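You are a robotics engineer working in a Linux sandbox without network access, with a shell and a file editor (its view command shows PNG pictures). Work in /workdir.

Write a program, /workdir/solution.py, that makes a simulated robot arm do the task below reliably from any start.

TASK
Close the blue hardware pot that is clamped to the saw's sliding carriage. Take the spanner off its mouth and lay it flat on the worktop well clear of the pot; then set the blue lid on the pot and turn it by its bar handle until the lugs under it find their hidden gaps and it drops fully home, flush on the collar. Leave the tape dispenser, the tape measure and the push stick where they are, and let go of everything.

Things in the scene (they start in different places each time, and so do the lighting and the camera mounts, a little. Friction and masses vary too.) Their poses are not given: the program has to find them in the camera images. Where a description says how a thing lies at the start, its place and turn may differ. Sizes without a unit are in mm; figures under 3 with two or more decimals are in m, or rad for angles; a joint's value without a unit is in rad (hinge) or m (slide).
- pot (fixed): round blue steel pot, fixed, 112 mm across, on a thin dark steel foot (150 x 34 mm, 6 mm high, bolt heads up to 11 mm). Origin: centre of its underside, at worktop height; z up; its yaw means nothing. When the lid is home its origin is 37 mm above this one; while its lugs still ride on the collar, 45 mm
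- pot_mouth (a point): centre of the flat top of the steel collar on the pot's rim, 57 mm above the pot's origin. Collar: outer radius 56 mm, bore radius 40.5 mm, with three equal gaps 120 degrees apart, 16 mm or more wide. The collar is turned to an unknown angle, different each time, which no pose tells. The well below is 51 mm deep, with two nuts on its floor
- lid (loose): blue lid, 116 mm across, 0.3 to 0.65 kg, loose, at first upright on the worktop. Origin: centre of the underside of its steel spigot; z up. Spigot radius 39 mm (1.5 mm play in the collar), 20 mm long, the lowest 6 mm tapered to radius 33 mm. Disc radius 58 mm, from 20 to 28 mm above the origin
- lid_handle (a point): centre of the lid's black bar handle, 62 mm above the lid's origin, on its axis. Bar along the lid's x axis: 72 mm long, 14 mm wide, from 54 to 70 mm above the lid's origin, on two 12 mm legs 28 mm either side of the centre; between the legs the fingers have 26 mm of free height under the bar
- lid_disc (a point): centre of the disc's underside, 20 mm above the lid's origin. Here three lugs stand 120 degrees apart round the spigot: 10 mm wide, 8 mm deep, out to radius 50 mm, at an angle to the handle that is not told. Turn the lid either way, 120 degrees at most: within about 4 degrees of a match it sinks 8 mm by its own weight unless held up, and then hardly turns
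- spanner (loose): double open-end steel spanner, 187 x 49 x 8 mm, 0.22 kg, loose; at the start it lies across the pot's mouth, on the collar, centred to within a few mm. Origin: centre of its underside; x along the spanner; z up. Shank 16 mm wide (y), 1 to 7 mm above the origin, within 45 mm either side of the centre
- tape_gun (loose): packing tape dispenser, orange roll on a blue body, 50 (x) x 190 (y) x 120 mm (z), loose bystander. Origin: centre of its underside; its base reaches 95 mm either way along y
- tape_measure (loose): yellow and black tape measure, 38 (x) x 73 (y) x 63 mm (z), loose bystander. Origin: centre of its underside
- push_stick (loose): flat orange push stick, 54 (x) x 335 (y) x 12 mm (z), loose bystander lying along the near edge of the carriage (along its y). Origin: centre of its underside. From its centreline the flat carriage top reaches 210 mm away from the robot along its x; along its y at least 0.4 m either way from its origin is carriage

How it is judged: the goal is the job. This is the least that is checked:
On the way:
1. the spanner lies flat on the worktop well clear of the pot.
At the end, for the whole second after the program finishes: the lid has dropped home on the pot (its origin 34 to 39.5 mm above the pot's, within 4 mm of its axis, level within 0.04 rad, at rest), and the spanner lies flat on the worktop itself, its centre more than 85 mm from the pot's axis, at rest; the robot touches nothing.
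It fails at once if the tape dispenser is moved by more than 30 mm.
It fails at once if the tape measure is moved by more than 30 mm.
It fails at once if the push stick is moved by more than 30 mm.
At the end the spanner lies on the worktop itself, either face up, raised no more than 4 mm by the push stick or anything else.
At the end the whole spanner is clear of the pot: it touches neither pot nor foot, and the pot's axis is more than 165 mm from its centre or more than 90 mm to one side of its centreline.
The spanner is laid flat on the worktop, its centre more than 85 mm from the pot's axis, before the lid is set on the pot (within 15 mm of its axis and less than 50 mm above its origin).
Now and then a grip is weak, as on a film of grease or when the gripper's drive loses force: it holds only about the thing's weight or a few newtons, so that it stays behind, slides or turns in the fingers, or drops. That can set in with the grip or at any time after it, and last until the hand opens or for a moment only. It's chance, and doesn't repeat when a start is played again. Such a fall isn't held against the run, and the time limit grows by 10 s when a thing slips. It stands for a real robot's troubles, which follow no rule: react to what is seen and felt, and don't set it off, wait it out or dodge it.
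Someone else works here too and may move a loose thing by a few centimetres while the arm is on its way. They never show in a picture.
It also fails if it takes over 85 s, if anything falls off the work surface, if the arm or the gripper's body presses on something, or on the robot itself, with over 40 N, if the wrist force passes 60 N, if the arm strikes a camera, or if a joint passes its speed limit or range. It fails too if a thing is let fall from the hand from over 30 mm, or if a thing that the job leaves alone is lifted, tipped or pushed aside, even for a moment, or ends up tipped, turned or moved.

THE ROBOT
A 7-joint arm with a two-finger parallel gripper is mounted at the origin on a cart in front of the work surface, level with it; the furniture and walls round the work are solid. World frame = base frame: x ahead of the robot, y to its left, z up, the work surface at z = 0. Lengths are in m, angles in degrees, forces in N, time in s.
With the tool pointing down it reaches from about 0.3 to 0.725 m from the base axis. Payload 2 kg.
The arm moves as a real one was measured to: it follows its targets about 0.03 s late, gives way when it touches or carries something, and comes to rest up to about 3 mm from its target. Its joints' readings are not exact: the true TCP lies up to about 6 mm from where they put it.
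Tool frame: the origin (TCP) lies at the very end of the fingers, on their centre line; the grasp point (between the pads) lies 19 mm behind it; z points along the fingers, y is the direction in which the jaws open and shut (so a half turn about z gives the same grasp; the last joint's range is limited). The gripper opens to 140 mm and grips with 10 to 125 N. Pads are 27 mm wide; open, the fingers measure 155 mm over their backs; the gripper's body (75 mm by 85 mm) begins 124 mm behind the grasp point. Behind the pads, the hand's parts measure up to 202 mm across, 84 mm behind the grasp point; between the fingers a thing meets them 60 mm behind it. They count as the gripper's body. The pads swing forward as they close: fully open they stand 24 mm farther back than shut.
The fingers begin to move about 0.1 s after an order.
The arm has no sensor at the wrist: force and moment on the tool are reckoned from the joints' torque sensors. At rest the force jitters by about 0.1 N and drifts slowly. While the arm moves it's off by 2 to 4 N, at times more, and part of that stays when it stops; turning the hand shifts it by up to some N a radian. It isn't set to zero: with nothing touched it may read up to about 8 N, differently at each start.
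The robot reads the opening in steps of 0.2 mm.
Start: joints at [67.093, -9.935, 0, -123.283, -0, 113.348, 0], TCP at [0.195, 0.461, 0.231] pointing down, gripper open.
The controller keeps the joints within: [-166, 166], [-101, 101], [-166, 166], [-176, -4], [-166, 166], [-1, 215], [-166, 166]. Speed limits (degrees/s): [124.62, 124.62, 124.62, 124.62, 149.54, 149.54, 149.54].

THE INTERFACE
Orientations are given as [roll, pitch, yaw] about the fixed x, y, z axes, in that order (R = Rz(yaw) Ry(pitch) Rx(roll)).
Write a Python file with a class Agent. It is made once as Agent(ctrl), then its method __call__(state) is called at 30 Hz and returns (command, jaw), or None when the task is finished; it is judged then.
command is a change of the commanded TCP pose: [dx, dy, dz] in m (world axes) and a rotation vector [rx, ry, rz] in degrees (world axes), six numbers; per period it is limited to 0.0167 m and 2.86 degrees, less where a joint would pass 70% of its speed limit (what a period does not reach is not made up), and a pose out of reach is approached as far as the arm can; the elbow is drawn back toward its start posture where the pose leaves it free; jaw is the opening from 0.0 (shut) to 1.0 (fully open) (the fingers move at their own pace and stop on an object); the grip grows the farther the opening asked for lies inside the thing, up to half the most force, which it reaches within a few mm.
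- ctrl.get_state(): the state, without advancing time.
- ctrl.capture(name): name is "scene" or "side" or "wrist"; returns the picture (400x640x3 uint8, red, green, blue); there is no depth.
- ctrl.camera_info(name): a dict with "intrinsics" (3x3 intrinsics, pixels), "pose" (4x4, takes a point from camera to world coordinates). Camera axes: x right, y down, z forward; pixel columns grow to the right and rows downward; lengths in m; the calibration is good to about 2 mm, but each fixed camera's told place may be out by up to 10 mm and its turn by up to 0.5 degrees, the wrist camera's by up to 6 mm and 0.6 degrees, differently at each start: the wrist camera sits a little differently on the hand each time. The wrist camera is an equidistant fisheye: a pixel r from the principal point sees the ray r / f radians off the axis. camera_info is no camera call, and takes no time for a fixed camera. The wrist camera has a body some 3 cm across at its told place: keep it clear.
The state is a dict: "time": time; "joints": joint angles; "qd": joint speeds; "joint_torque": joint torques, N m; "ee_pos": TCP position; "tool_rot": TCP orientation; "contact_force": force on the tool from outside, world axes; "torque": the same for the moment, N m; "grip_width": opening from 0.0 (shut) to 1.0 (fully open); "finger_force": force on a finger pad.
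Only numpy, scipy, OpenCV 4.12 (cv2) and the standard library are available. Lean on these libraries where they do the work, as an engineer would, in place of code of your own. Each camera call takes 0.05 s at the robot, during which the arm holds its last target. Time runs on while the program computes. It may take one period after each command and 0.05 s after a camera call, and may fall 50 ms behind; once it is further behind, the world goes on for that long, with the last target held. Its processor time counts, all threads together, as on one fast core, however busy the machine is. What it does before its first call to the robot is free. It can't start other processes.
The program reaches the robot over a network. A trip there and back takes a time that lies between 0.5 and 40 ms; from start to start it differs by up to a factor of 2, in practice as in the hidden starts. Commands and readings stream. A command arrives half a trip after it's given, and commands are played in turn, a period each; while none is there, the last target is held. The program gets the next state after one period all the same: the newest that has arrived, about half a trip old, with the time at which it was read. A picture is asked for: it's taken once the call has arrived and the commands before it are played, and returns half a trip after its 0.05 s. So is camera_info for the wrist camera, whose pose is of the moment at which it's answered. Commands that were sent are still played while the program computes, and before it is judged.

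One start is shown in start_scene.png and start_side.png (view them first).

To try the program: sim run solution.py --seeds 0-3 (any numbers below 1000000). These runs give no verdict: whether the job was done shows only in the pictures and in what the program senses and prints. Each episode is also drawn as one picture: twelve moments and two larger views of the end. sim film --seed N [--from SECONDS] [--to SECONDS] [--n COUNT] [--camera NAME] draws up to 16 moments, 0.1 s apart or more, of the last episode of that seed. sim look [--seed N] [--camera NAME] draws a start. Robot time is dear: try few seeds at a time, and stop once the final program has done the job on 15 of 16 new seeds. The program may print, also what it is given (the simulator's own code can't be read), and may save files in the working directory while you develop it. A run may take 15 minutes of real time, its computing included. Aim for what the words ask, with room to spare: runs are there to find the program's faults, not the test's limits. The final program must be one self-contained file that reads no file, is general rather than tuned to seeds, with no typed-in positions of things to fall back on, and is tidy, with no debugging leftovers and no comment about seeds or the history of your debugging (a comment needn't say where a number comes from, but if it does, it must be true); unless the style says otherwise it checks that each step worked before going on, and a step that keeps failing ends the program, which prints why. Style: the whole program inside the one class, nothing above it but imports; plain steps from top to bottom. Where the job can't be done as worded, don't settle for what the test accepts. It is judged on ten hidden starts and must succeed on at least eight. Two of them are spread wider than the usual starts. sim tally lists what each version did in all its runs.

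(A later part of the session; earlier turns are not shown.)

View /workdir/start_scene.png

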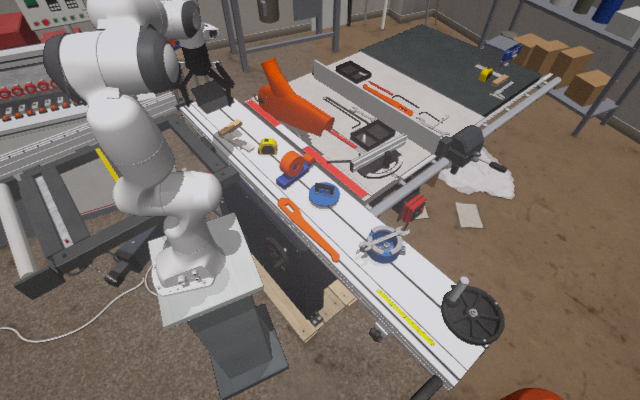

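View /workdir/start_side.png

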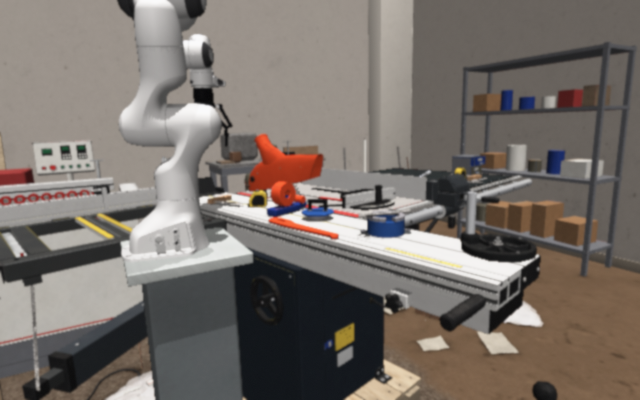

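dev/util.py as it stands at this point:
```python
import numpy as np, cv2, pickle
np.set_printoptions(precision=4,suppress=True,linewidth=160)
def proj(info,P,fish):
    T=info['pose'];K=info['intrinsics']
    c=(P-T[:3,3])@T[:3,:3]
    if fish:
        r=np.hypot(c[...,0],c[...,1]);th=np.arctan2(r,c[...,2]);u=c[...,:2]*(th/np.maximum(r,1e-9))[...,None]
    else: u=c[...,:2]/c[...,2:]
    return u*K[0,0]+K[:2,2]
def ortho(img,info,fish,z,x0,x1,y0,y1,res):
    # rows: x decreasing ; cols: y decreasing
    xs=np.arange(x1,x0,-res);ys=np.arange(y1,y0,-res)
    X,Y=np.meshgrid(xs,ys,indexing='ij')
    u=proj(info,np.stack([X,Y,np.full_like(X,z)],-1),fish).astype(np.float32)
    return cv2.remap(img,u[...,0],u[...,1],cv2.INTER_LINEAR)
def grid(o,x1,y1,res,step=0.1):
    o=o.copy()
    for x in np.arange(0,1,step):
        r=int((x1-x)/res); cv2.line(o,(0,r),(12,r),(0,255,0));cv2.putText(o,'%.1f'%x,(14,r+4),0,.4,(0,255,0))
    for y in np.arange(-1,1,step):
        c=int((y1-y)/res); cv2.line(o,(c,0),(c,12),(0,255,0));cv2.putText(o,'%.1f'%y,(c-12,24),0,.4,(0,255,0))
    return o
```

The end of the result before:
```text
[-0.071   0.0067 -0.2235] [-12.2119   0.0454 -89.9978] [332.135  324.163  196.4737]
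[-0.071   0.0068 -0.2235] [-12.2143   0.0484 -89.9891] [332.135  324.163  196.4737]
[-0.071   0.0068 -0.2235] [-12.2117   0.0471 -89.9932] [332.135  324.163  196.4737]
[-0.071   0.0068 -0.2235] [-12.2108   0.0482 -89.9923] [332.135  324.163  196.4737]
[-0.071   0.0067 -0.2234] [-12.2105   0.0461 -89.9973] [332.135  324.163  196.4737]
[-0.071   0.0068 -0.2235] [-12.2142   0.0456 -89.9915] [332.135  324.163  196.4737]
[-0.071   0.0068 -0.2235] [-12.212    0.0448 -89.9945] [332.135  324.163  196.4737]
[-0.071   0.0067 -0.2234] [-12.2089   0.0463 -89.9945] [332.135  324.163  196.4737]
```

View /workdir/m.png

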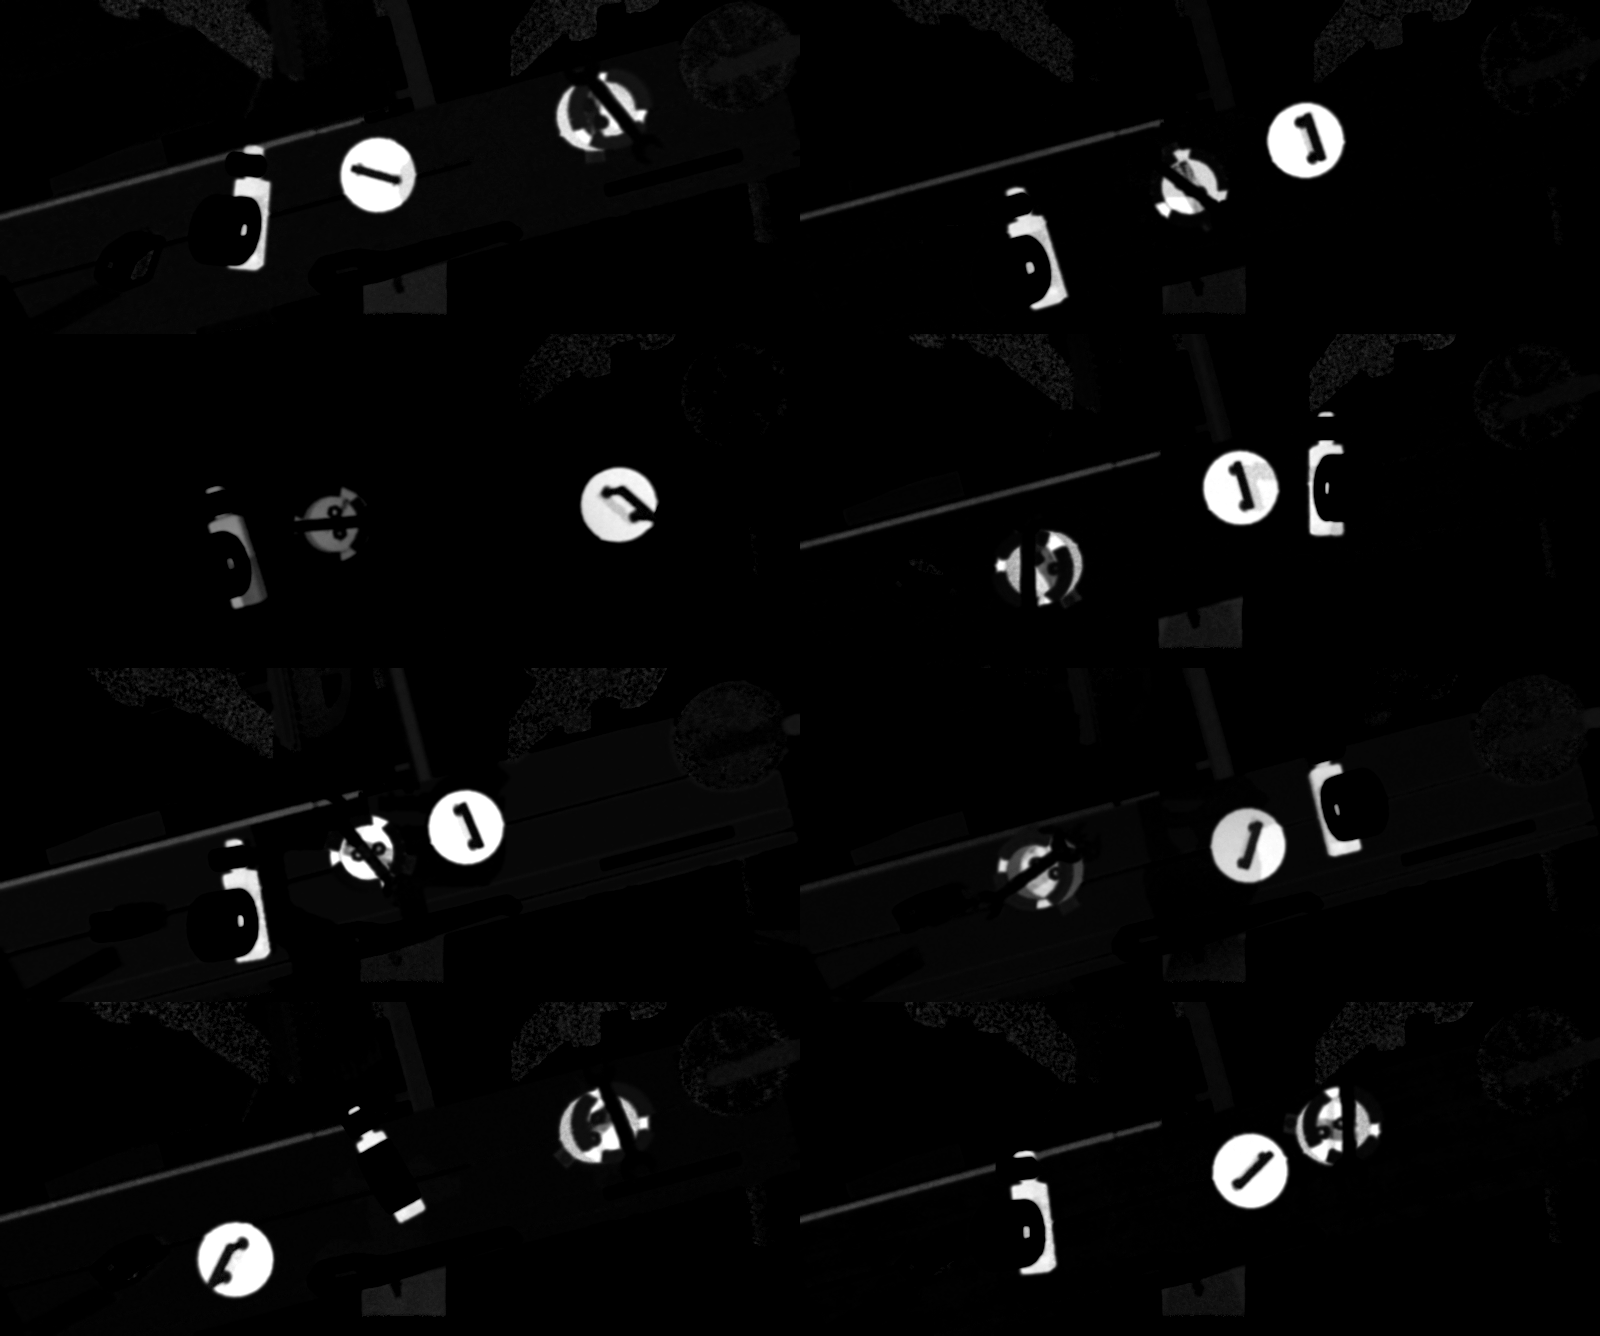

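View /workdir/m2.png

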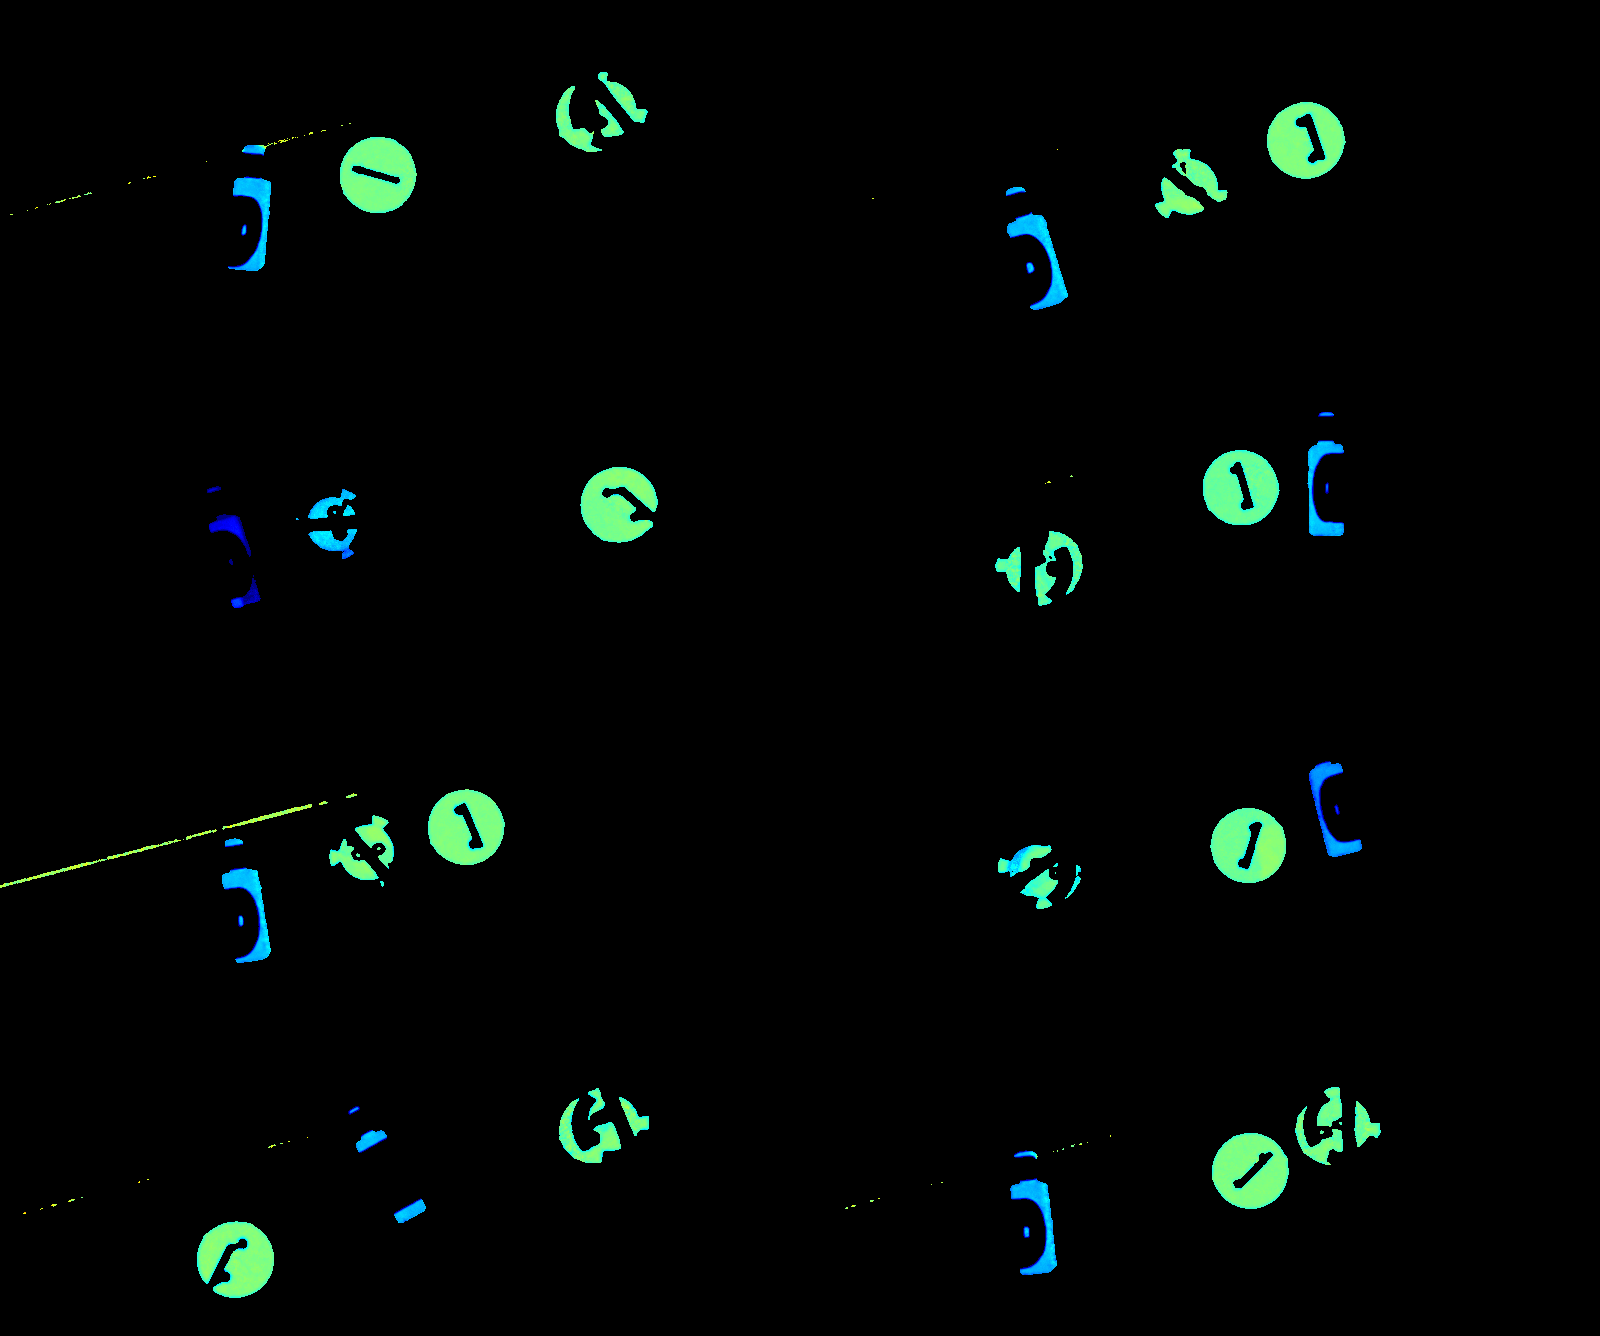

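```bash
cd /workdir; cat > dev/p2.py <<'E'
import numpy as np, cv2, pickle, time, os
from scipy.spatial.transform import Rotation as Rot
np.set_printoptions(precision=4,suppress=True)
class Agent:
    def __init__(s,ctrl):
        s.c=ctrl; s.st=ctrl.get_state(); s.jaw=1.; s.g=s.run(); s.d=[]; s.log=[]
        s.p=s.st['ee_pos'].copy(); s.yaw=s.st['tool_rot'][2]
    def __call__(s,st):
        s.st=st; s.log.append(dict(st,cmd=s.p.copy(),jaw=s.jaw))
        return next(s.g,None)
    def wait(s,n):
        for i in range(n): yield np.zeros(6),s.jaw
    def move(s,p,yaw,v=0.4):
        d=np.array(p)-s.p; dy=yaw-s.yaw
        n=int(30*max(1.57*np.linalg.norm(d)/v,1.57*abs(dy)/80,0.4))
        for k in np.diff((1-np.cos(np.linspace(0,np.pi,n+1)))/2):
            s.p=s.p+d*k
            yield np.r_[d*k,0,0,dy*k],s.jaw
        s.yaw=yaw
        yield from s.wait(8)
        print(s.st['time'],s.st['ee_pos']-s.p,s.st['tool_rot'],s.st['contact_force'],s.st['joints'].round())
    def snap(s,n='wrist'):
        s.d.append((n,s.c.capture(n),s.c.camera_info(n),s.st))
    def over(s,xy,z,yaw):
        a=np.radians(yaw);c,n=np.cos(a),np.sin(a)
        yield from s.move([xy[0]+.071*c-.0067*n,xy[1]+.071*n+.0067*c,z],yaw)
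    def touch(s,zmin,lim=12):
        f0=s.st['contact_force'][2]
        while s.p[2]>zmin and s.st['contact_force'][2]-f0<lim:
            s.p[2]-=.0005
            yield np.r_[0,0,-.0005,0,0,0],s.jaw
        yield from s.wait(10)
        print('touch',s.st['time'],s.p,s.st['ee_pos'],s.st['contact_force'][2]-f0)
    def run(s):
        pot=[.461,.052];lid=[.510,-.102]
        yield from s.move([0.55,0,0.25],0)
        yield from s.over(lid,.11,0);s.snap()
        yield from s.over(pot,.14,-50);s.snap()
        yield from s.over(pot,.14,40);s.snap()
        s.jaw=0
        yield from s.move([*pot,.09],40);yield from s.wait(15);s.snap()
        yield from s.touch(.05)
        z=s.st['ee_pos'][2]
        yield from s.move([*pot,.08],40)
        s.jaw=.28;yield from s.wait(15)
        yield from s.move([*pot,z-.009],40);s.snap()
        s.jaw=0;yield from s.wait(25);s.snap()
        yield from s.move([*pot,.14],40);s.snap()
        yield from s.move([.55,-.28,.14],14);s.snap()
        yield from s.move([.55,-.28,.02],14);s.snap()
        yield from s.touch(-.02)
        s.jaw=.28;yield from s.wait(15)
        yield from s.move([.55,-.28,.1],14)
        s.jaw=1
        yield from s.over([.55,-.28],.09,14);s.snap()
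        yield from s.move([0.55,0,0.3],0);s.snap()
        yield from s.over(pot,.14,0);s.snap()
        pickle.dump((s.d,s.log),open('/workdir/dev/p2.pkl','wb'))
E
sim run dev/p2.py --seeds 4; cd dev; python3 -c "
from util import *
d,l=pickle.load(open('p2.pkl','rb'))
a=[x[1] for x in d]
while len(a)%3:a.append(a[0]*0)
cv2.imwrite('../m.png',np.vstack([np.hstack(a[i:i+3]) for i in range(0,len(a),3)])[...,::-1])"
```

View /workdir/m.png

```text
seed 4: ran (25.49 s, 0.06 s of it while the program computed)
  peaks (forces smoothed over 0.04 s; joint_speed as a share of its limit): {'wrist_N': 24.86, 'joint_speed': 0.7}
  printed:
    2.525 [ 0.0006  0.0002 -0.0003] [179.8159  -0.0801  -0.014 ] [-2.5769  4.151  -0.5939] [  22.   -2.  -22. -111.   -1.  110.    1.]
    3.4583 [0.001  0.0022 0.0014] [-179.9193   -0.1282    0.027 ] [-0.3184  3.4853 -0.0707] [   9.   12.  -19. -115.    5.  127.  -13.]
    4.8 [0.     0.0003 0.0003] [-179.9288    0.0695  -50.1653] [ 0.6104  4.3442 -0.1879] [  10.   -3.  -10. -129.   -1.  126.   51.]
    6.9083 [ 0.0004 -0.0004  0.0001] [179.7446  -0.0457  39.9224] [-1.3271 -0.6094 -0.5274] [  14.   -2.   -2. -128.   -0.  126.  -28.]
    7.6833 [0.001  0.0018 0.0023] [179.8737  -0.0959  40.0449] [-2.9661  0.674  -1.3265] [  10.   -6.   -4. -141.   -1.  135.  -33.]
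    touch 11.2917 [0.461 0.052 0.05 ] [0.461  0.0518 0.0505] 1.9926353062157496
    11.9583 [-0.0001 -0.0001 -0.0005] [179.9007   0.1314  39.9004] [-2.4804  1.3718 -0.6324] [   8.   -5.   -1. -142.   -0.  137.  -33.]
    13.125 [ 0.001  -0.0001  0.0015] [179.7671  -0.0232  39.9135] [-2.6703  1.7207  0.0117] [   7.   -1.   -1. -144.   -0.  143.  -33.]
    14.8417 [ 0.0007  0.0001 -0.0058] [179.9934   0.2007  39.8784] [-2.334   1.7749 -2.3154] [   7.  -10.   -1. -139.   -0.  128.  -33.]
    16.55 [ 0.0018  0.0011 -0.0005] [179.9538  -0.0863  14.019 ] [-2.1386  3.6554 -0.4551] [ -15.   15.  -12. -107.    4.  121.  -43.]
    17.3917 [0.0009 0.0006 0.0056] [179.9671  -0.1644  13.8691] [-0.9926  2.626   1.2048] [ -19.   23.   -8. -112.    5.  135.  -44.]
    touch 19.4667 [ 0.55   -0.28   -0.0045] [ 0.55   -0.2793  0.0028] 15.23871407728932
    20.6333 [ 0.0006  0.     -0.0091] [-179.9477    0.1097   14.006 ] [-2.7529  1.9006 -4.0779] [ -24.   18.   -3. -110.    1.  127.  -42.]
    21.3 [-0.0005 -0.0025  0.0029] [179.8752  -0.1157  13.8116] [-3.525   1.6258  0.5459] [-22.  26.  -1. -97.   0. 123. -37.]
    22.975 [-0.0001 -0.001  -0.0001] [179.8344   0.0495  -0.1427] [-1.1271  2.8733 -0.7449] [  -7.   -2.    6. -105.    0.  102.   -0.]
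    24.0167 [ 0.0007 -0.0001  0.0012] [-179.9644   -0.0757   -0.1611] [-2.8836  3.3788 -0.1795] [  -1.    1.    7. -125.   -0.  126.    7.]
seed 4 drawn, picture: /workdir/pics/film_10_4.png
1 run
```

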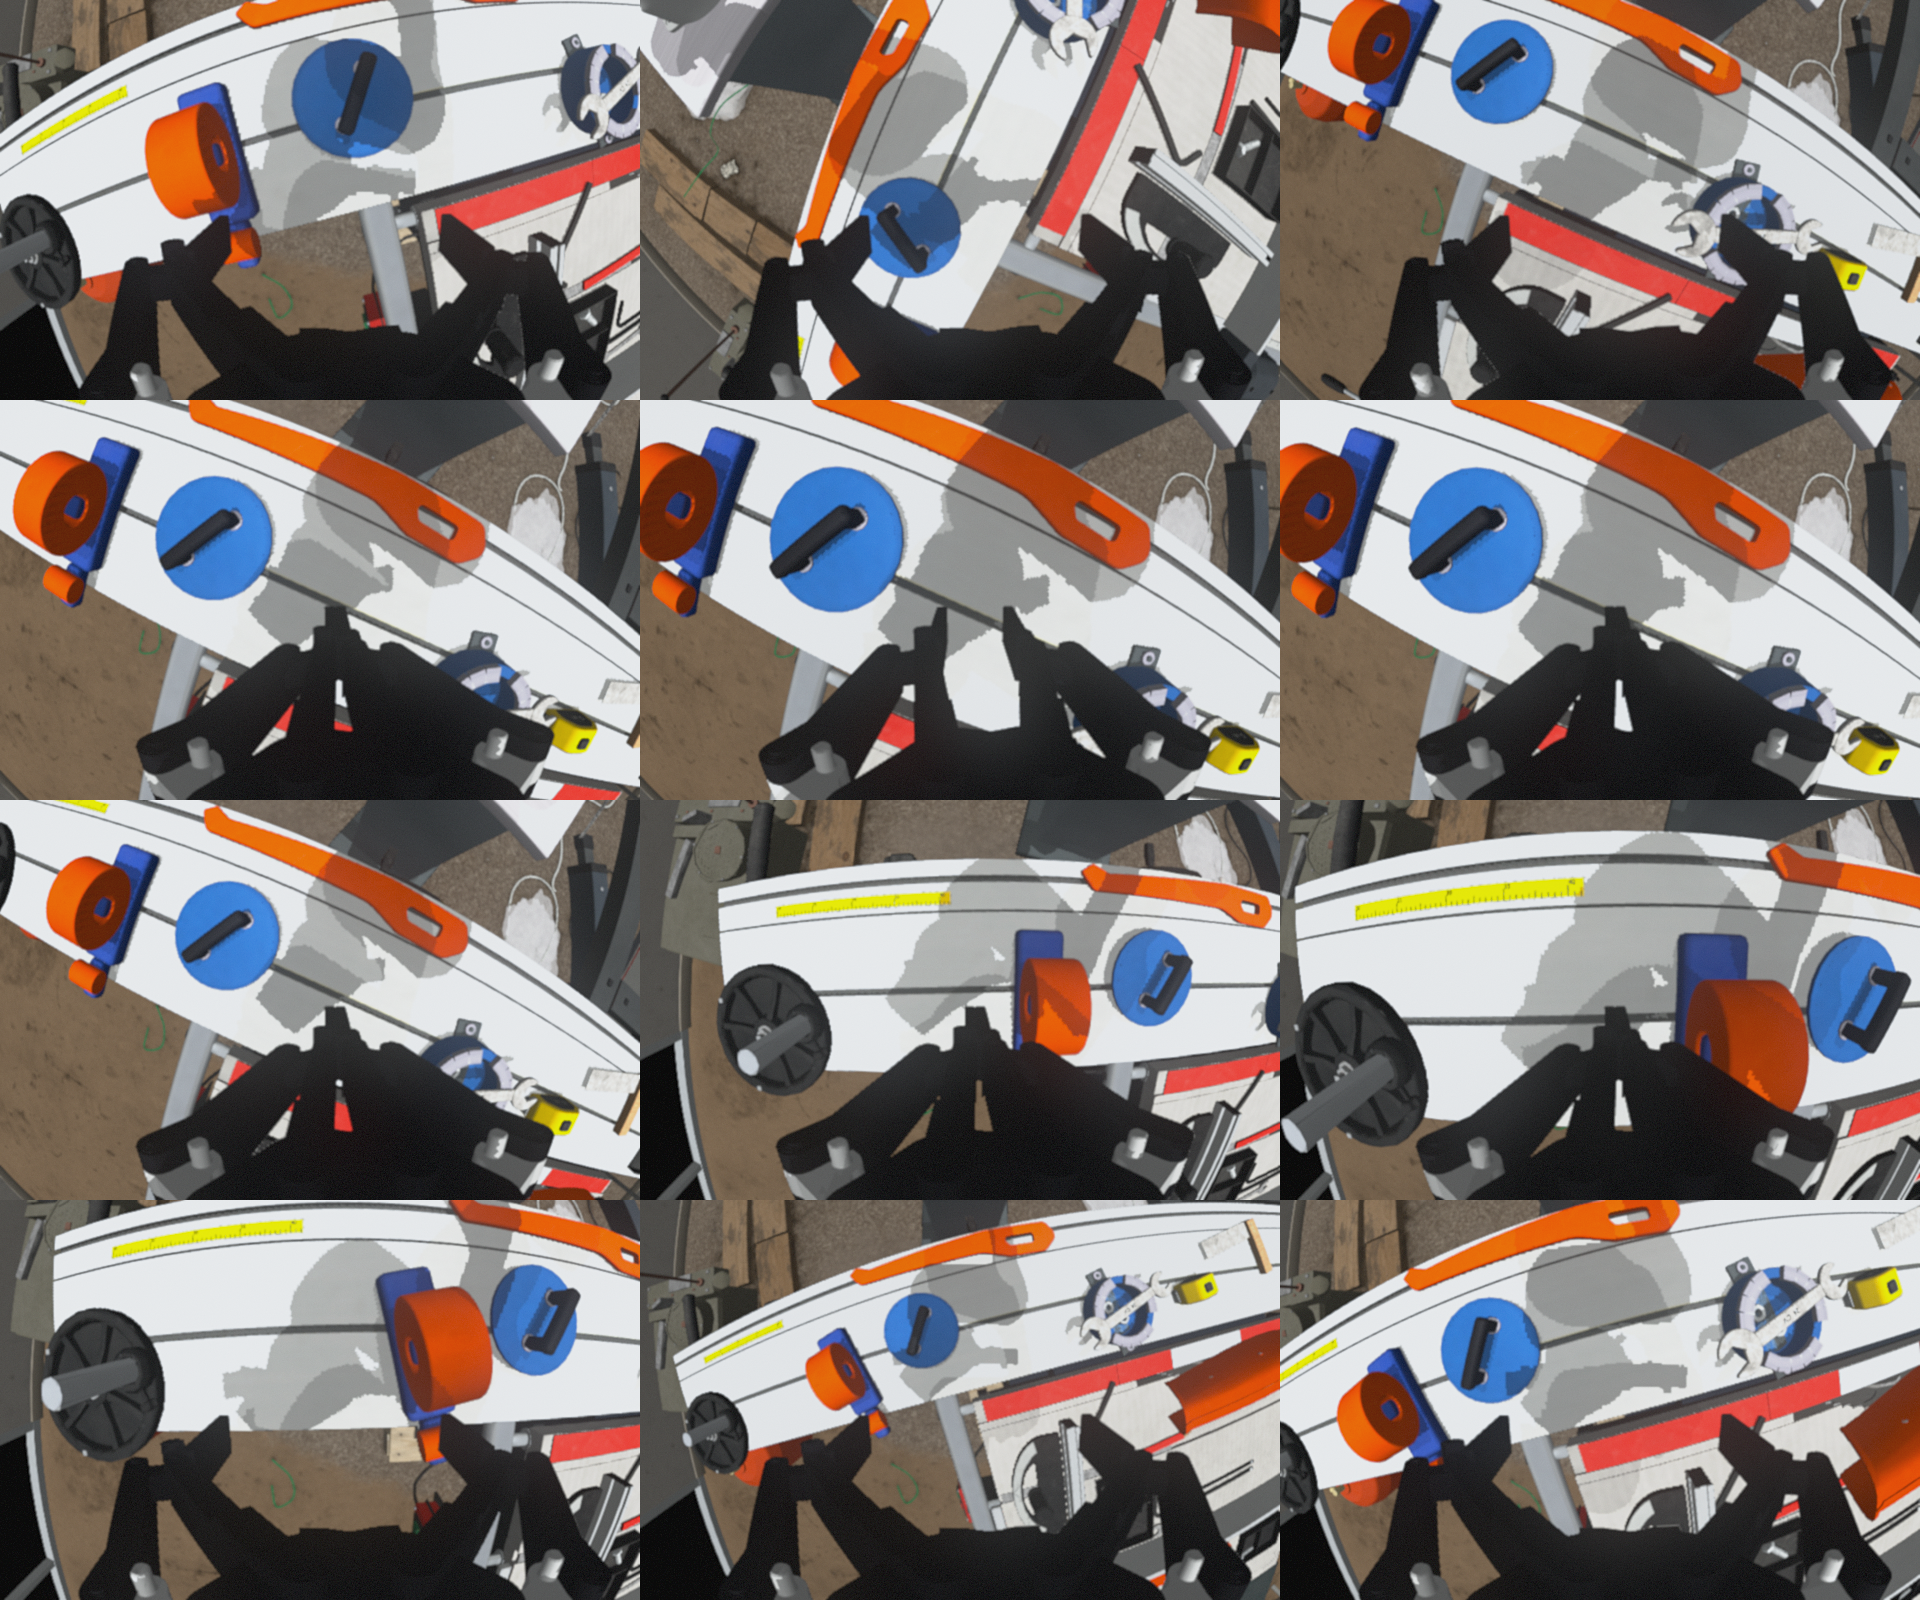

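```bash
cd /workdir/dev; python3 -c "
from util import *
d,l=pickle.load(open('p2.pkl','rb'))
for s in l:
  if 13.9<s['time']<15.3 or 17.3<s['time']<21: print('%.3f'%s['time'],s['cmd'],(s['ee_pos']-s['cmd'])*1000,s['contact_force'].round(1),s['torque'].round(2),round(s['grip_width']*140,1))
"; python3 -c "import matplotlib"
```

```text
13.933 [0.461  0.052  0.0415] [ 0.143  -0.2056  0.6429] [-1.7  2.3  0.3] [ 0.33  0.3  -0.12] 0.0
13.967 [0.461  0.052  0.0415] [ 0.1144 -0.2272  0.6261] [-1.7  2.2  0.2] [ 0.34  0.3  -0.14] 0.0
14.000 [0.461  0.052  0.0415] [ 0.1234 -0.2036  0.634 ] [-1.7  2.2  0.3] [ 0.31  0.29 -0.13] 0.0
14.033 [0.461  0.052  0.0415] [ 0.1257 -0.2085  0.6256] [-1.7  2.1  0.3] [ 0.32  0.3  -0.13] 0.0
14.067 [0.461  0.052  0.0415] [ 0.1258 -0.2261  0.6205] [-1.6  2.1  0.3] [ 0.31  0.31 -0.12] 0.0
14.208 [0.461  0.052  0.0432] [ 0.1072 -0.1951 -1.0463] [-1.7  2.2  0.4] [ 0.32  0.29 -0.14] 0.0
14.242 [0.461  0.052  0.0481] [ 0.2444 -0.1879 -5.8656] [-1.8  2.2 -1. ] [ 0.34  0.3  -0.12] 0.0
14.275 [0.461  0.052  0.0559] [  0.671   -0.1346 -12.9439] [-2.5  2.  -3.2] [ 0.32  0.41 -0.16] 0.0
14.308 [0.461  0.052  0.0661] [  1.4023  -0.0633 -20.5878] [-2.8  2.6 -5.5] [ 0.4   0.45 -0.19] 0.0
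14.342 [0.461 0.052 0.078] [  2.3072   0.0207 -27.0034] [-3.5  1.2 -8.2] [ 0.28  0.52 -0.2 ] 0.0
14.375 [0.461  0.052  0.0907] [  3.3367   0.1201 -30.7095] [-2.2  0.7 -6.9] [ 0.13  0.38 -0.14] 0.0
14.408 [0.461  0.052  0.1035] [  4.4062   0.2315 -30.7503] [-1.4  1.  -7.4] [ 0.26  0.29 -0.15] 0.0
14.442 [0.461  0.052  0.1154] [  5.2034   0.3449 -26.9988] [-0.9  1.1 -4.5] [ 0.27  0.23 -0.13] 0.0
14.475 [0.461  0.052  0.1256] [  5.3828   0.3944 -20.08  ] [-1.1  2.  -0.9] [ 0.4   0.23 -0.16] 0.0
14.508 [0.461  0.052  0.1334] [  4.7503   0.4067 -11.107 ] [-1.5  0.8  2.1] [ 0.26  0.28 -0.16] 0.0
14.542 [0.461  0.052  0.1383] [ 3.4364  0.3211 -1.397 ] [-2.1  0.1  4.5] [ 0.12  0.31 -0.13] 0.0
14.575 [0.461 0.052 0.14 ] [1.7242 0.2545 7.7648] [-3.2  0.6  6.2] [ 0.19  0.49 -0.17] 0.0
14.608 [0.461 0.052 0.14 ] [ 0.0935  0.1827 13.7993] [-3.   1.2  7.1] [ 0.29  0.44 -0.15] 0.0
14.642 [0.461 0.052 0.14 ] [-1.0214  0.1916 14.9542] [-3.   2.   5.4] [ 0.37  0.46 -0.17] 0.0
14.675 [0.461 0.052 0.14 ] [-1.9073  0.0968 12.0651] [-3.5  1.1  3.2] [ 0.19  0.54 -0.17] 0.0
14.708 [0.461 0.052 0.14 ] [-2.4767  0.0247  6.9789] [-3.   1.2  1. ] [ 0.17  0.5  -0.14] 0.0
14.742 [0.461 0.052 0.14 ] [-2.3198 -0.0222  1.5157] [-3.5 -0.2 -2. ] [-0.02  0.58 -0.16] 0.0
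14.775 [0.461 0.052 0.14 ] [-1.4903 -0.0109 -2.8627] [-2.3  0.8 -2.6] [ 0.1   0.43 -0.15] 0.0
14.808 [0.461 0.052 0.14 ] [-0.3133  0.0696 -5.3343] [-2.1  0.4 -2.1] [-0.01  0.41 -0.16] 0.0
14.842 [0.461 0.052 0.14 ] [ 0.7141  0.0957 -5.8098] [-2.3  1.8 -2.3] [ 0.24  0.41 -0.22] 0.0
14.983 [0.4611 0.0515 0.14  ] [1.5794 0.7626 0.8672] [-2.5  0.6  0. ] [ 0.16  0.38 -0.15] 0.0
15.017 [0.4615 0.05   0.14  ] [0.5626 2.1757 1.5322] [-3.1  0.5 -0.3] [ 0.15  0.49 -0.13] 0.0
15.050 [0.4622 0.0474 0.14  ] [-0.4147  4.3787  1.6436] [-2.5  0.8 -0.5] [ 0.18  0.42 -0.12] 0.0
15.083 [0.4632 0.0439 0.14  ] [-1.4204  6.9282  1.3349] [-2.8  2.  -0.9] [ 0.34  0.45 -0.12] 0.0
15.117 [0.4644 0.0394 0.14  ] [-2.5845  9.429   0.8952] [-2.1  3.9 -0.5] [ 0.54  0.34 -0.09] 0.0
15.150 [0.4659 0.0339 0.14  ] [-3.7165 11.6244  0.4393] [-4.   4.3 -1.1] [ 0.63  0.62 -0.19] 0.0
15.183 [0.4676 0.0275 0.14  ] [-4.4908 13.3608  0.1518] [-3.5  3.9 -0.9] [ 0.57  0.53 -0.16] 0.0
15.217 [0.4695 0.0203 0.14  ] [-4.8519 14.5534  0.0885] [-4.   5.  -1.8] [ 0.79  0.6  -0.21] 0.0
15.250 [0.4717 0.0122 0.14  ] [-4.9908 15.2507  0.1758] [-2.7  3.9 -1.5] [ 0.62  0.42 -0.15] 0.0
15.283 [0.474  0.0034 0.14  ] [-5.0576 15.6854  0.3632] [-3.3  3.3 -0.8] [ 0.54  0.52 -0.19] 0.0
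17.325 [ 0.55 -0.28  0.02] [ 2.0557 -0.1156  3.2671] [-1.7  3.1  1.7] [ 0.55  0.3  -0.2 ] 0.0
17.358 [ 0.55 -0.28  0.02] [1.4734 0.3809 5.277 ] [-2.3  3.6  1.3] [ 0.64  0.36 -0.21] 0.0
17.392 [ 0.55 -0.28  0.02] [0.9244 0.6325 5.5768] [-1.   2.6  1.2] [ 0.48  0.19 -0.14] 0.0
17.533 [ 0.55   -0.28    0.0195] [-0.7105  0.9431 -0.3035] [-2.8  4.1 -0.7] [ 0.62  0.52 -0.27] 0.0
17.567 [ 0.55  -0.28   0.019] [-0.3575  0.7344 -0.4975] [-2.6  3.1 -0.5] [ 0.46  0.46 -0.22] 0.0
17.600 [ 0.55   -0.28    0.0185] [-0.0104  0.7254 -0.2133] [-2.4  3.2  0.1] [ 0.49  0.47 -0.24] 0.0
17.633 [ 0.55  -0.28   0.018] [0.2156 0.8751 0.309 ] [-2.5  3.2  0.6] [ 0.5   0.46 -0.24] 0.0
17.667 [ 0.55   -0.28    0.0175] [0.3247 0.9759 0.7974] [-1.8  3.4  0.2] [ 0.5   0.36 -0.22] 0.0
17.700 [ 0.55  -0.28   0.017] [0.272  1.0332 1.2084] [-1.8  3.5  0.1] [ 0.54  0.34 -0.21] 0.0
17.733 [ 0.55   -0.28    0.0165] [0.208  1.0797 1.6056] [-1.9  3.2  0.1] [ 0.5   0.36 -0.21] 0.0
17.767 [ 0.55  -0.28   0.016] [0.0442 1.0133 1.9067] [-1.6  3.1  0.1] [ 0.49  0.29 -0.18] 0.0
17.800 [ 0.55   -0.28    0.0155] [-0.0707  0.9344  2.0992] [-2.   3.2  0.6] [ 0.48  0.39 -0.22] 0.0
17.833 [ 0.55  -0.28   0.015] [-0.18    0.8556  2.1118] [-2.2  3.2  0.9] [ 0.48  0.42 -0.22] 0.0
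17.867 [ 0.55   -0.28    0.0145] [-0.2003  0.8031  2.0251] [-2.7  3.2  1.2] [ 0.44  0.52 -0.24] 0.0
17.900 [ 0.55  -0.28   0.014] [-0.1876  0.8228  1.8382] [-2.2  3.1  0.5] [ 0.45  0.41 -0.21] 0.0
17.933 [ 0.55   -0.28    0.0135] [-0.1612  0.8183  1.6413] [-2.1  3.2 -0.1] [ 0.5   0.38 -0.2 ] 0.0
17.967 [ 0.55  -0.28   0.013] [-0.1284  0.8499  1.4685] [-2.5  2.8  1.1] [ 0.4   0.46 -0.21] 0.0
18.000 [ 0.55   -0.28    0.0125] [-0.0903  0.8947  1.3617] [-2.8  2.7 -0.3] [ 0.43  0.48 -0.21] 0.0
18.033 [ 0.55  -0.28   0.012] [-0.0298  0.9764  1.311 ] [-2.4  1.8  0.3] [ 0.26  0.45 -0.18] 0.0
18.067 [ 0.55   -0.28    0.0115] [0.0164 0.958  1.365 ] [-2.8  2.3  0.4] [ 0.34  0.51 -0.2 ] 0.0
18.100 [ 0.55  -0.28   0.011] [0.0052 1.0046 1.4118] [-2.   1.9  0.3] [ 0.3   0.39 -0.16] 0.0
18.133 [ 0.55   -0.28    0.0105] [0.0284 0.9788 1.5588] [-1.5  2.1  1. ] [ 0.3   0.32 -0.15] 0.0
18.167 [ 0.55 -0.28  0.01] [-0.0043  0.962   1.6242] [-1.7  2.   0.6] [ 0.29  0.34 -0.14] 0.0
18.200 [ 0.55   -0.28    0.0095] [-0.0541  0.8947  1.7095] [-2.1  1.2  0.7] [ 0.18  0.42 -0.14] 0.0
18.233 [ 0.55  -0.28   0.009] [-0.0749  0.8468  1.7629] [-1.8  2.   0.2] [ 0.3   0.34 -0.16] 0.0
18.267 [ 0.55   -0.28    0.0085] [-0.1049  0.8574  1.734 ] [-2.3  1.6  0.2] [ 0.27  0.43 -0.17] 0.0
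18.300 [ 0.55  -0.28   0.008] [-0.1075  0.8959  1.6791] [-2.2  1.4 -0.5] [ 0.26  0.36 -0.14] 0.0
18.333 [ 0.55   -0.28    0.0075] [-0.1321  0.8625  1.6192] [-0.8  1.7 -0.5] [ 0.29  0.17 -0.11] 0.0
18.367 [ 0.55  -0.28   0.007] [-0.1141  0.8758  1.5734] [-0.8  1.7 -0.1] [ 0.3   0.17 -0.1 ] 0.0
18.400 [ 0.55   -0.28    0.0065] [-0.0836  0.9121  1.5437] [-1.8  1.8  0.3] [ 0.27  0.35 -0.15] 0.0
18.433 [ 0.55  -0.28   0.006] [-0.0591  0.9292  1.5257] [-2.   2.1  0.1] [ 0.31  0.35 -0.16] 0.0
18.467 [ 0.55   -0.28    0.0055] [-0.0722  0.8977  1.5338] [-2.4  2.8  0.1] [ 0.43  0.43 -0.21] 0.0
18.500 [ 0.55  -0.28   0.005] [-0.0199  0.9203  1.5827] [-2.7  2.3  0.3] [ 0.35  0.46 -0.2 ] 0.0
18.533 [ 0.55   -0.28    0.0045] [-0.0397  0.8995  1.5841] [-1.8  2.1  0. ] [ 0.36  0.35 -0.17] 0.0
18.567 [ 0.55  -0.28   0.004] [-0.0615  0.9046  1.5884] [-3.   2.   0.3] [ 0.33  0.53 -0.2 ] 0.0
18.600 [ 0.55   -0.28    0.0035] [-0.0472  0.9019  1.6289] [-2.6  1.8 -0. ] [ 0.28  0.45 -0.17] 0.0
18.633 [ 0.55  -0.28   0.003] [-0.0782  0.8885  1.6338] [-2.8  2.3  0.2] [ 0.35  0.49 -0.19] 0.0
18.667 [ 0.55   -0.28    0.0025] [-0.0886  0.8634  1.636 ] [-3.2  2.1  0.4] [ 0.3   0.57 -0.21] 0.0
18.700 [ 0.55  -0.28   0.002] [-0.0738  0.8693  1.64  ] [-3.6  2.3 -0.1] [ 0.37  0.6  -0.24] 0.0
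18.733 [ 0.55   -0.28    0.0015] [-0.0715  0.8711  1.6359] [-6.1  4.1 12.8] [ 0.65  1.28 -0.26] 0.0
18.767 [ 0.55  -0.28   0.001] [0.105  0.7182 2.2406] [-2.5  2.9  1.7] [ 0.45  0.49 -0.28] 0.0
18.800 [ 0.55   -0.28    0.0005] [0.161  0.6805 2.6039] [-4.3  3.9  5.7] [ 0.79  1.09 -0.25] -0.0
18.833 [ 0.55 -0.28 -0.  ] [0.1473 0.6725 3.0794] [-4.4  4.   4.8] [ 0.7   0.99 -0.28] -0.0
18.867 [ 0.55   -0.28   -0.0005] [0.1287 0.6657 3.5694] [-4.4  3.9  5.2] [ 0.72  0.96 -0.26] -0.0
18.900 [ 0.55  -0.28  -0.001] [0.1524 0.6841 4.0736] [-4.7  3.6  7.4] [ 0.66  1.05 -0.24] -0.0
18.933 [ 0.55   -0.28   -0.0015] [0.1305 0.6793 4.5444] [-5.1  3.8 10.3] [ 0.72  1.24 -0.25] -0.0
18.967 [ 0.55  -0.28  -0.002] [0.0969 0.7196 5.0072] [-4.9  3.8  9.9] [ 0.72  1.22 -0.22] -0.0
19.000 [ 0.55   -0.28   -0.0025] [0.0904 0.6945 5.495 ] [-5.1  3.8  9.8] [ 0.73  1.23 -0.23] -0.0
19.033 [ 0.55  -0.28  -0.003] [0.0526 0.7047 5.9537] [-5.3  3.7 11.7] [ 0.75  1.31 -0.22] -0.0
19.067 [ 0.55   -0.28   -0.0035] [0.0514 0.6981 6.4543] [-5.4  3.9 12.6] [ 0.79  1.36 -0.23] -0.0
19.100 [ 0.55  -0.28  -0.004] [0.0401 0.7232 6.9231] [-5.4  3.8 12.7] [ 0.79  1.38 -0.22] -0.0
19.133 [ 0.55   -0.28   -0.0045] [0.0136 0.7307 7.3849] [-5.8  4.1 13.6] [ 0.84  1.47 -0.23] -0.0
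19.167 [ 0.55   -0.28   -0.0045] [0.0385 0.6963 7.4042] [-5.8  4.1 14.5] [ 0.87  1.48 -0.23] -0.0
19.200 [ 0.55   -0.28   -0.0045] [0.0257 0.7336 7.3725] [-6.   4.1 15.2] [ 0.9   1.54 -0.23] -0.0
19.233 [ 0.55   -0.28   -0.0045] [0.0112 0.7255 7.3708] [-6.1  4.4 16. ] [ 0.93  1.6  -0.23] -0.0
19.267 [ 0.55   -0.28   -0.0045] [-0.0169  0.6988  7.3423] [-6.4  4.3 16.3] [ 0.97  1.67 -0.23] -0.0
19.300 [ 0.55   -0.28   -0.0045] [0.0141 0.7244 7.3561] [-6.4  4.4 16.3] [ 0.99  1.7  -0.23] -0.0
19.333 [ 0.55   -0.28   -0.0045] [0.0095 0.728  7.3541] [-6.4  4.3 16.4] [ 0.99  1.7  -0.23] -0.0
19.367 [ 0.55   -0.28   -0.0045] [0.0057 0.7115 7.3507] [-6.3  4.3 16.4] [ 0.97  1.69 -0.24] -0.0
19.400 [ 0.55   -0.28   -0.0045] [0.0018 0.6991 7.3483] [-6.5  4.4 16.5] [ 0.98  1.71 -0.23] -0.0
19.433 [ 0.55   -0.28   -0.0045] [0.0181 0.7142 7.3595] [-6.2  4.3 16.4] [ 0.98  1.7  -0.22] -0.0
19.467 [ 0.55   -0.28   -0.0045] [-0.0178  0.7165  7.3304] [-6.5  4.4 16.4] [ 0.97  1.7  -0.23] -0.0
19.500 [ 0.55   -0.28   -0.0045] [0.0203 0.6979 7.3725] [-6.4  4.4 16.5] [ 0.98  1.69 -0.24] -0.0
19.533 [ 0.55   -0.28   -0.0045] [0.009  0.7323 7.3453] [-6.4  4.4 16.5] [ 0.99  1.7  -0.22] -0.0
19.567 [ 0.55   -0.28   -0.0045] [-0.0098  0.7199  7.3309] [-6.4  4.5 16.4] [ 0.99  1.68 -0.23] -0.0
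19.600 [ 0.55   -0.28   -0.0045] [-0.0039  0.7228  7.3397] [-5.6  4.8 14.5] [ 1.22  1.35 -0.23] 0.8
19.633 [ 0.55   -0.28   -0.0045] [0.3175 1.1552 7.4842] [-6.3  7.7 16.2] [ 2.47  1.61 -0.26] 7.6
19.667 [ 0.55   -0.28   -0.0045] [0.1439 3.1709 7.526 ] [-8.9 14.5 23.8] [ 5.09  2.63 -0.18] 15.8
19.700 [ 0.55   -0.28   -0.0045] [-0.9528  7.413   7.6136] [-6.5 10.5 12.4] [ 3.22  1.83 -0.11] 24.2
19.733 [ 0.55   -0.28   -0.0045] [-1.4303 10.1608  7.3399] [-11.1  17.5  22. ] [ 5.77  3.27 -0.15] 32.5
19.767 [ 0.55   -0.28   -0.0045] [-2.0414 12.9029  7.202 ] [-10.2  14.5  17.4] [ 3.62  3.1  -0.26] 38.3
19.800 [ 0.55   -0.28   -0.0045] [-2.1418 13.0826  7.141 ] [-8.9 15.2 17.4] [ 4.5   2.38 -0.22] 38.9
19.833 [ 0.55   -0.28   -0.0045] [-2.1123 12.9067  7.0946] [-8.8 15.2 17. ] [ 4.68  2.25 -0.12] 38.9
19.867 [ 0.55   -0.28   -0.0045] [-1.7548 12.3055  7.1054] [-7.3 12.6 12.8] [ 3.65  2.02 -0.24] 38.9
19.900 [ 0.55   -0.28   -0.0045] [-1.4956 11.5945  7.0317] [-8.2 19.  19.3] [ 5.96  2.11 -0.28] 38.9
19.933 [ 0.55   -0.28   -0.0045] [-1.4594 11.599   7.0612] [-7.9 16.3 17.4] [ 4.61  2.15 -0.32] 38.9
19.967 [ 0.55   -0.28   -0.0045] [-1.4616 11.5553  7.053 ] [-7.8 16.8 16.8] [ 4.91  2.06 -0.31] 38.9
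20.000 [ 0.55   -0.28   -0.0027] [-1.432  11.6278  5.2695] [-8.1 15.9 16.5] [ 4.59  2.26 -0.28] 38.9
20.033 [ 0.55   -0.28    0.0025] [-1.3852 11.5483  0.1537] [-7.3 15.8 12.1] [ 4.59  1.91 -0.28] 38.9
20.067 [ 0.55   -0.28    0.0108] [-0.7456 10.2801 -7.6282] [-3.1  6.2 -1.6] [ 0.91  0.56 -0.26] 39.2
20.100 [ 0.55   -0.28    0.0216] [  0.8158   5.8763 -16.9049] [-2.6  4.4 -5. ] [ 0.59  0.42 -0.26] 39.2
20.133 [ 0.55   -0.28    0.0342] [  2.2801   1.029  -25.7268] [-2.2  2.4 -7.6] [ 0.31  0.34 -0.27] 39.2
20.167 [ 0.55   -0.28    0.0477] [  3.2929  -2.6091 -32.131 ] [-2.2  1.  -6.9] [ 0.14  0.42 -0.24] 39.2
20.200 [ 0.55   -0.28    0.0613] [  3.6681  -4.5478 -34.5281] [-2.6  0.2 -7.6] [ 0.12  0.47 -0.21] 39.2
20.233 [ 0.55   -0.28    0.0739] [  3.7724  -4.9512 -32.1193] [-2.9  1.3 -7.1] [ 0.35  0.49 -0.27] 39.2
20.267 [ 0.55   -0.28    0.0847] [  3.8223  -4.2449 -25.0832] [-1.3  1.4 -3.2] [ 0.32  0.32 -0.2 ] 39.2
20.300 [ 0.55  -0.28   0.093] [  3.7373  -2.7354 -14.6699] [-1.3  1.3  0.8] [ 0.32  0.24 -0.16] 39.2
20.333 [ 0.55   -0.28    0.0982] [ 3.286  -0.8469 -2.5861] [-1.4  3.   4.1] [ 0.57  0.2  -0.2 ] 39.2
20.367 [ 0.55 -0.28  0.1 ] [2.2841 0.9664 9.2419] [-1.   3.1  7.4] [ 0.57  0.15 -0.13] 39.2
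20.400 [ 0.55 -0.28  0.1 ] [ 0.9512  2.3495 17.4926] [-1.5  3.8  8.3] [ 0.68  0.2  -0.14] 39.2
20.433 [ 0.55 -0.28  0.1 ] [-0.3428  3.0907 19.7336] [-1.8  4.3  7.7] [ 0.69  0.23 -0.14] 39.2
20.467 [ 0.55 -0.28  0.1 ] [-1.4125  3.2819 16.7759] [-3.2  3.5  5.9] [ 0.55  0.5  -0.19] 39.2
20.500 [ 0.55 -0.28  0.1 ] [-2.2048  3.1205 10.5126] [-3.4  2.7  2.5] [ 0.42  0.58 -0.2 ] 39.2
20.533 [ 0.55 -0.28  0.1 ] [-2.2753  2.5331  3.1322] [-3.2  2.4 -1. ] [ 0.38  0.58 -0.21] 39.2
20.567 [ 0.55 -0.28  0.1 ] [-1.5597  1.6015 -3.3222] [-2.9  3.1 -3.8] [ 0.49  0.55 -0.25] 39.2
20.600 [ 0.55 -0.28  0.1 ] [-0.45    0.6359 -7.5776] [-1.8  2.  -4. ] [ 0.29  0.4  -0.2 ] 39.2
20.633 [ 0.55 -0.28  0.1 ] [ 0.5522  0.0001 -9.1136] [-2.8  1.9 -4.1] [ 0.28  0.5  -0.23] 39.2
20.667 [ 0.5511 -0.2796  0.0998] [ 0.1214 -0.6896 -8.0331] [-3.5  2.9 -3.3] [ 0.5   0.62 -0.26] 39.2
20.700 [ 0.5545 -0.2784  0.0993] [-2.3434 -1.9625 -4.9575] [-3.3  2.1 -2.5] [ 0.41  0.49 -0.24] 39.2
20.733 [ 0.5599 -0.2765  0.0985] [-6.4425 -3.4051 -0.9599] [-5.2  1.6 -0.7] [ 0.33  0.75 -0.26] 39.2
20.767 [ 0.5668 -0.2741  0.0975] [-11.2657  -4.6944   2.9549] [-5.9  1.5  0. ] [ 0.35  0.85 -0.29] 40.1
20.800 [ 0.5749 -0.2712  0.0963] [-15.6419  -5.3464   6.0379] [-6.   0.3  1.8] [ 0.15  0.86 -0.19] 47.1
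20.833 [ 0.5836 -0.2682  0.095 ] [-18.5728  -5.3862   7.8067] [-5.9  1.1  2.5] [ 0.22  0.86 -0.19] 55.3
20.867 [ 0.5923 -0.2651  0.0937] [-19.2942  -4.7836   8.1125] [-6.9  1.7  1.2] [ 0.39  1.01 -0.27] 63.7
20.900 [ 0.6005 -0.2622  0.0925] [-17.7023  -3.4987   6.9523] [-5.7  2.6  1.4] [ 0.47  0.88 -0.29] 71.9
20.933 [ 0.6074 -0.2598  0.0915] [-14.2738  -1.9615   4.6846] [-5.7 -2.5  1.3] [-1.21  1.26 -0.07] 80.3
20.967 [ 0.6128 -0.2579  0.0907] [-9.8261 -0.8544  1.8063] [-2.3  1.6  0.1] [ 0.09  0.59 -0.17] 88.7
Traceback (most recent call last):
  File "<string>", line 1, in <module>
    import matplotlib
ModuleNotFoundError: No module named 'matplotlib'
```

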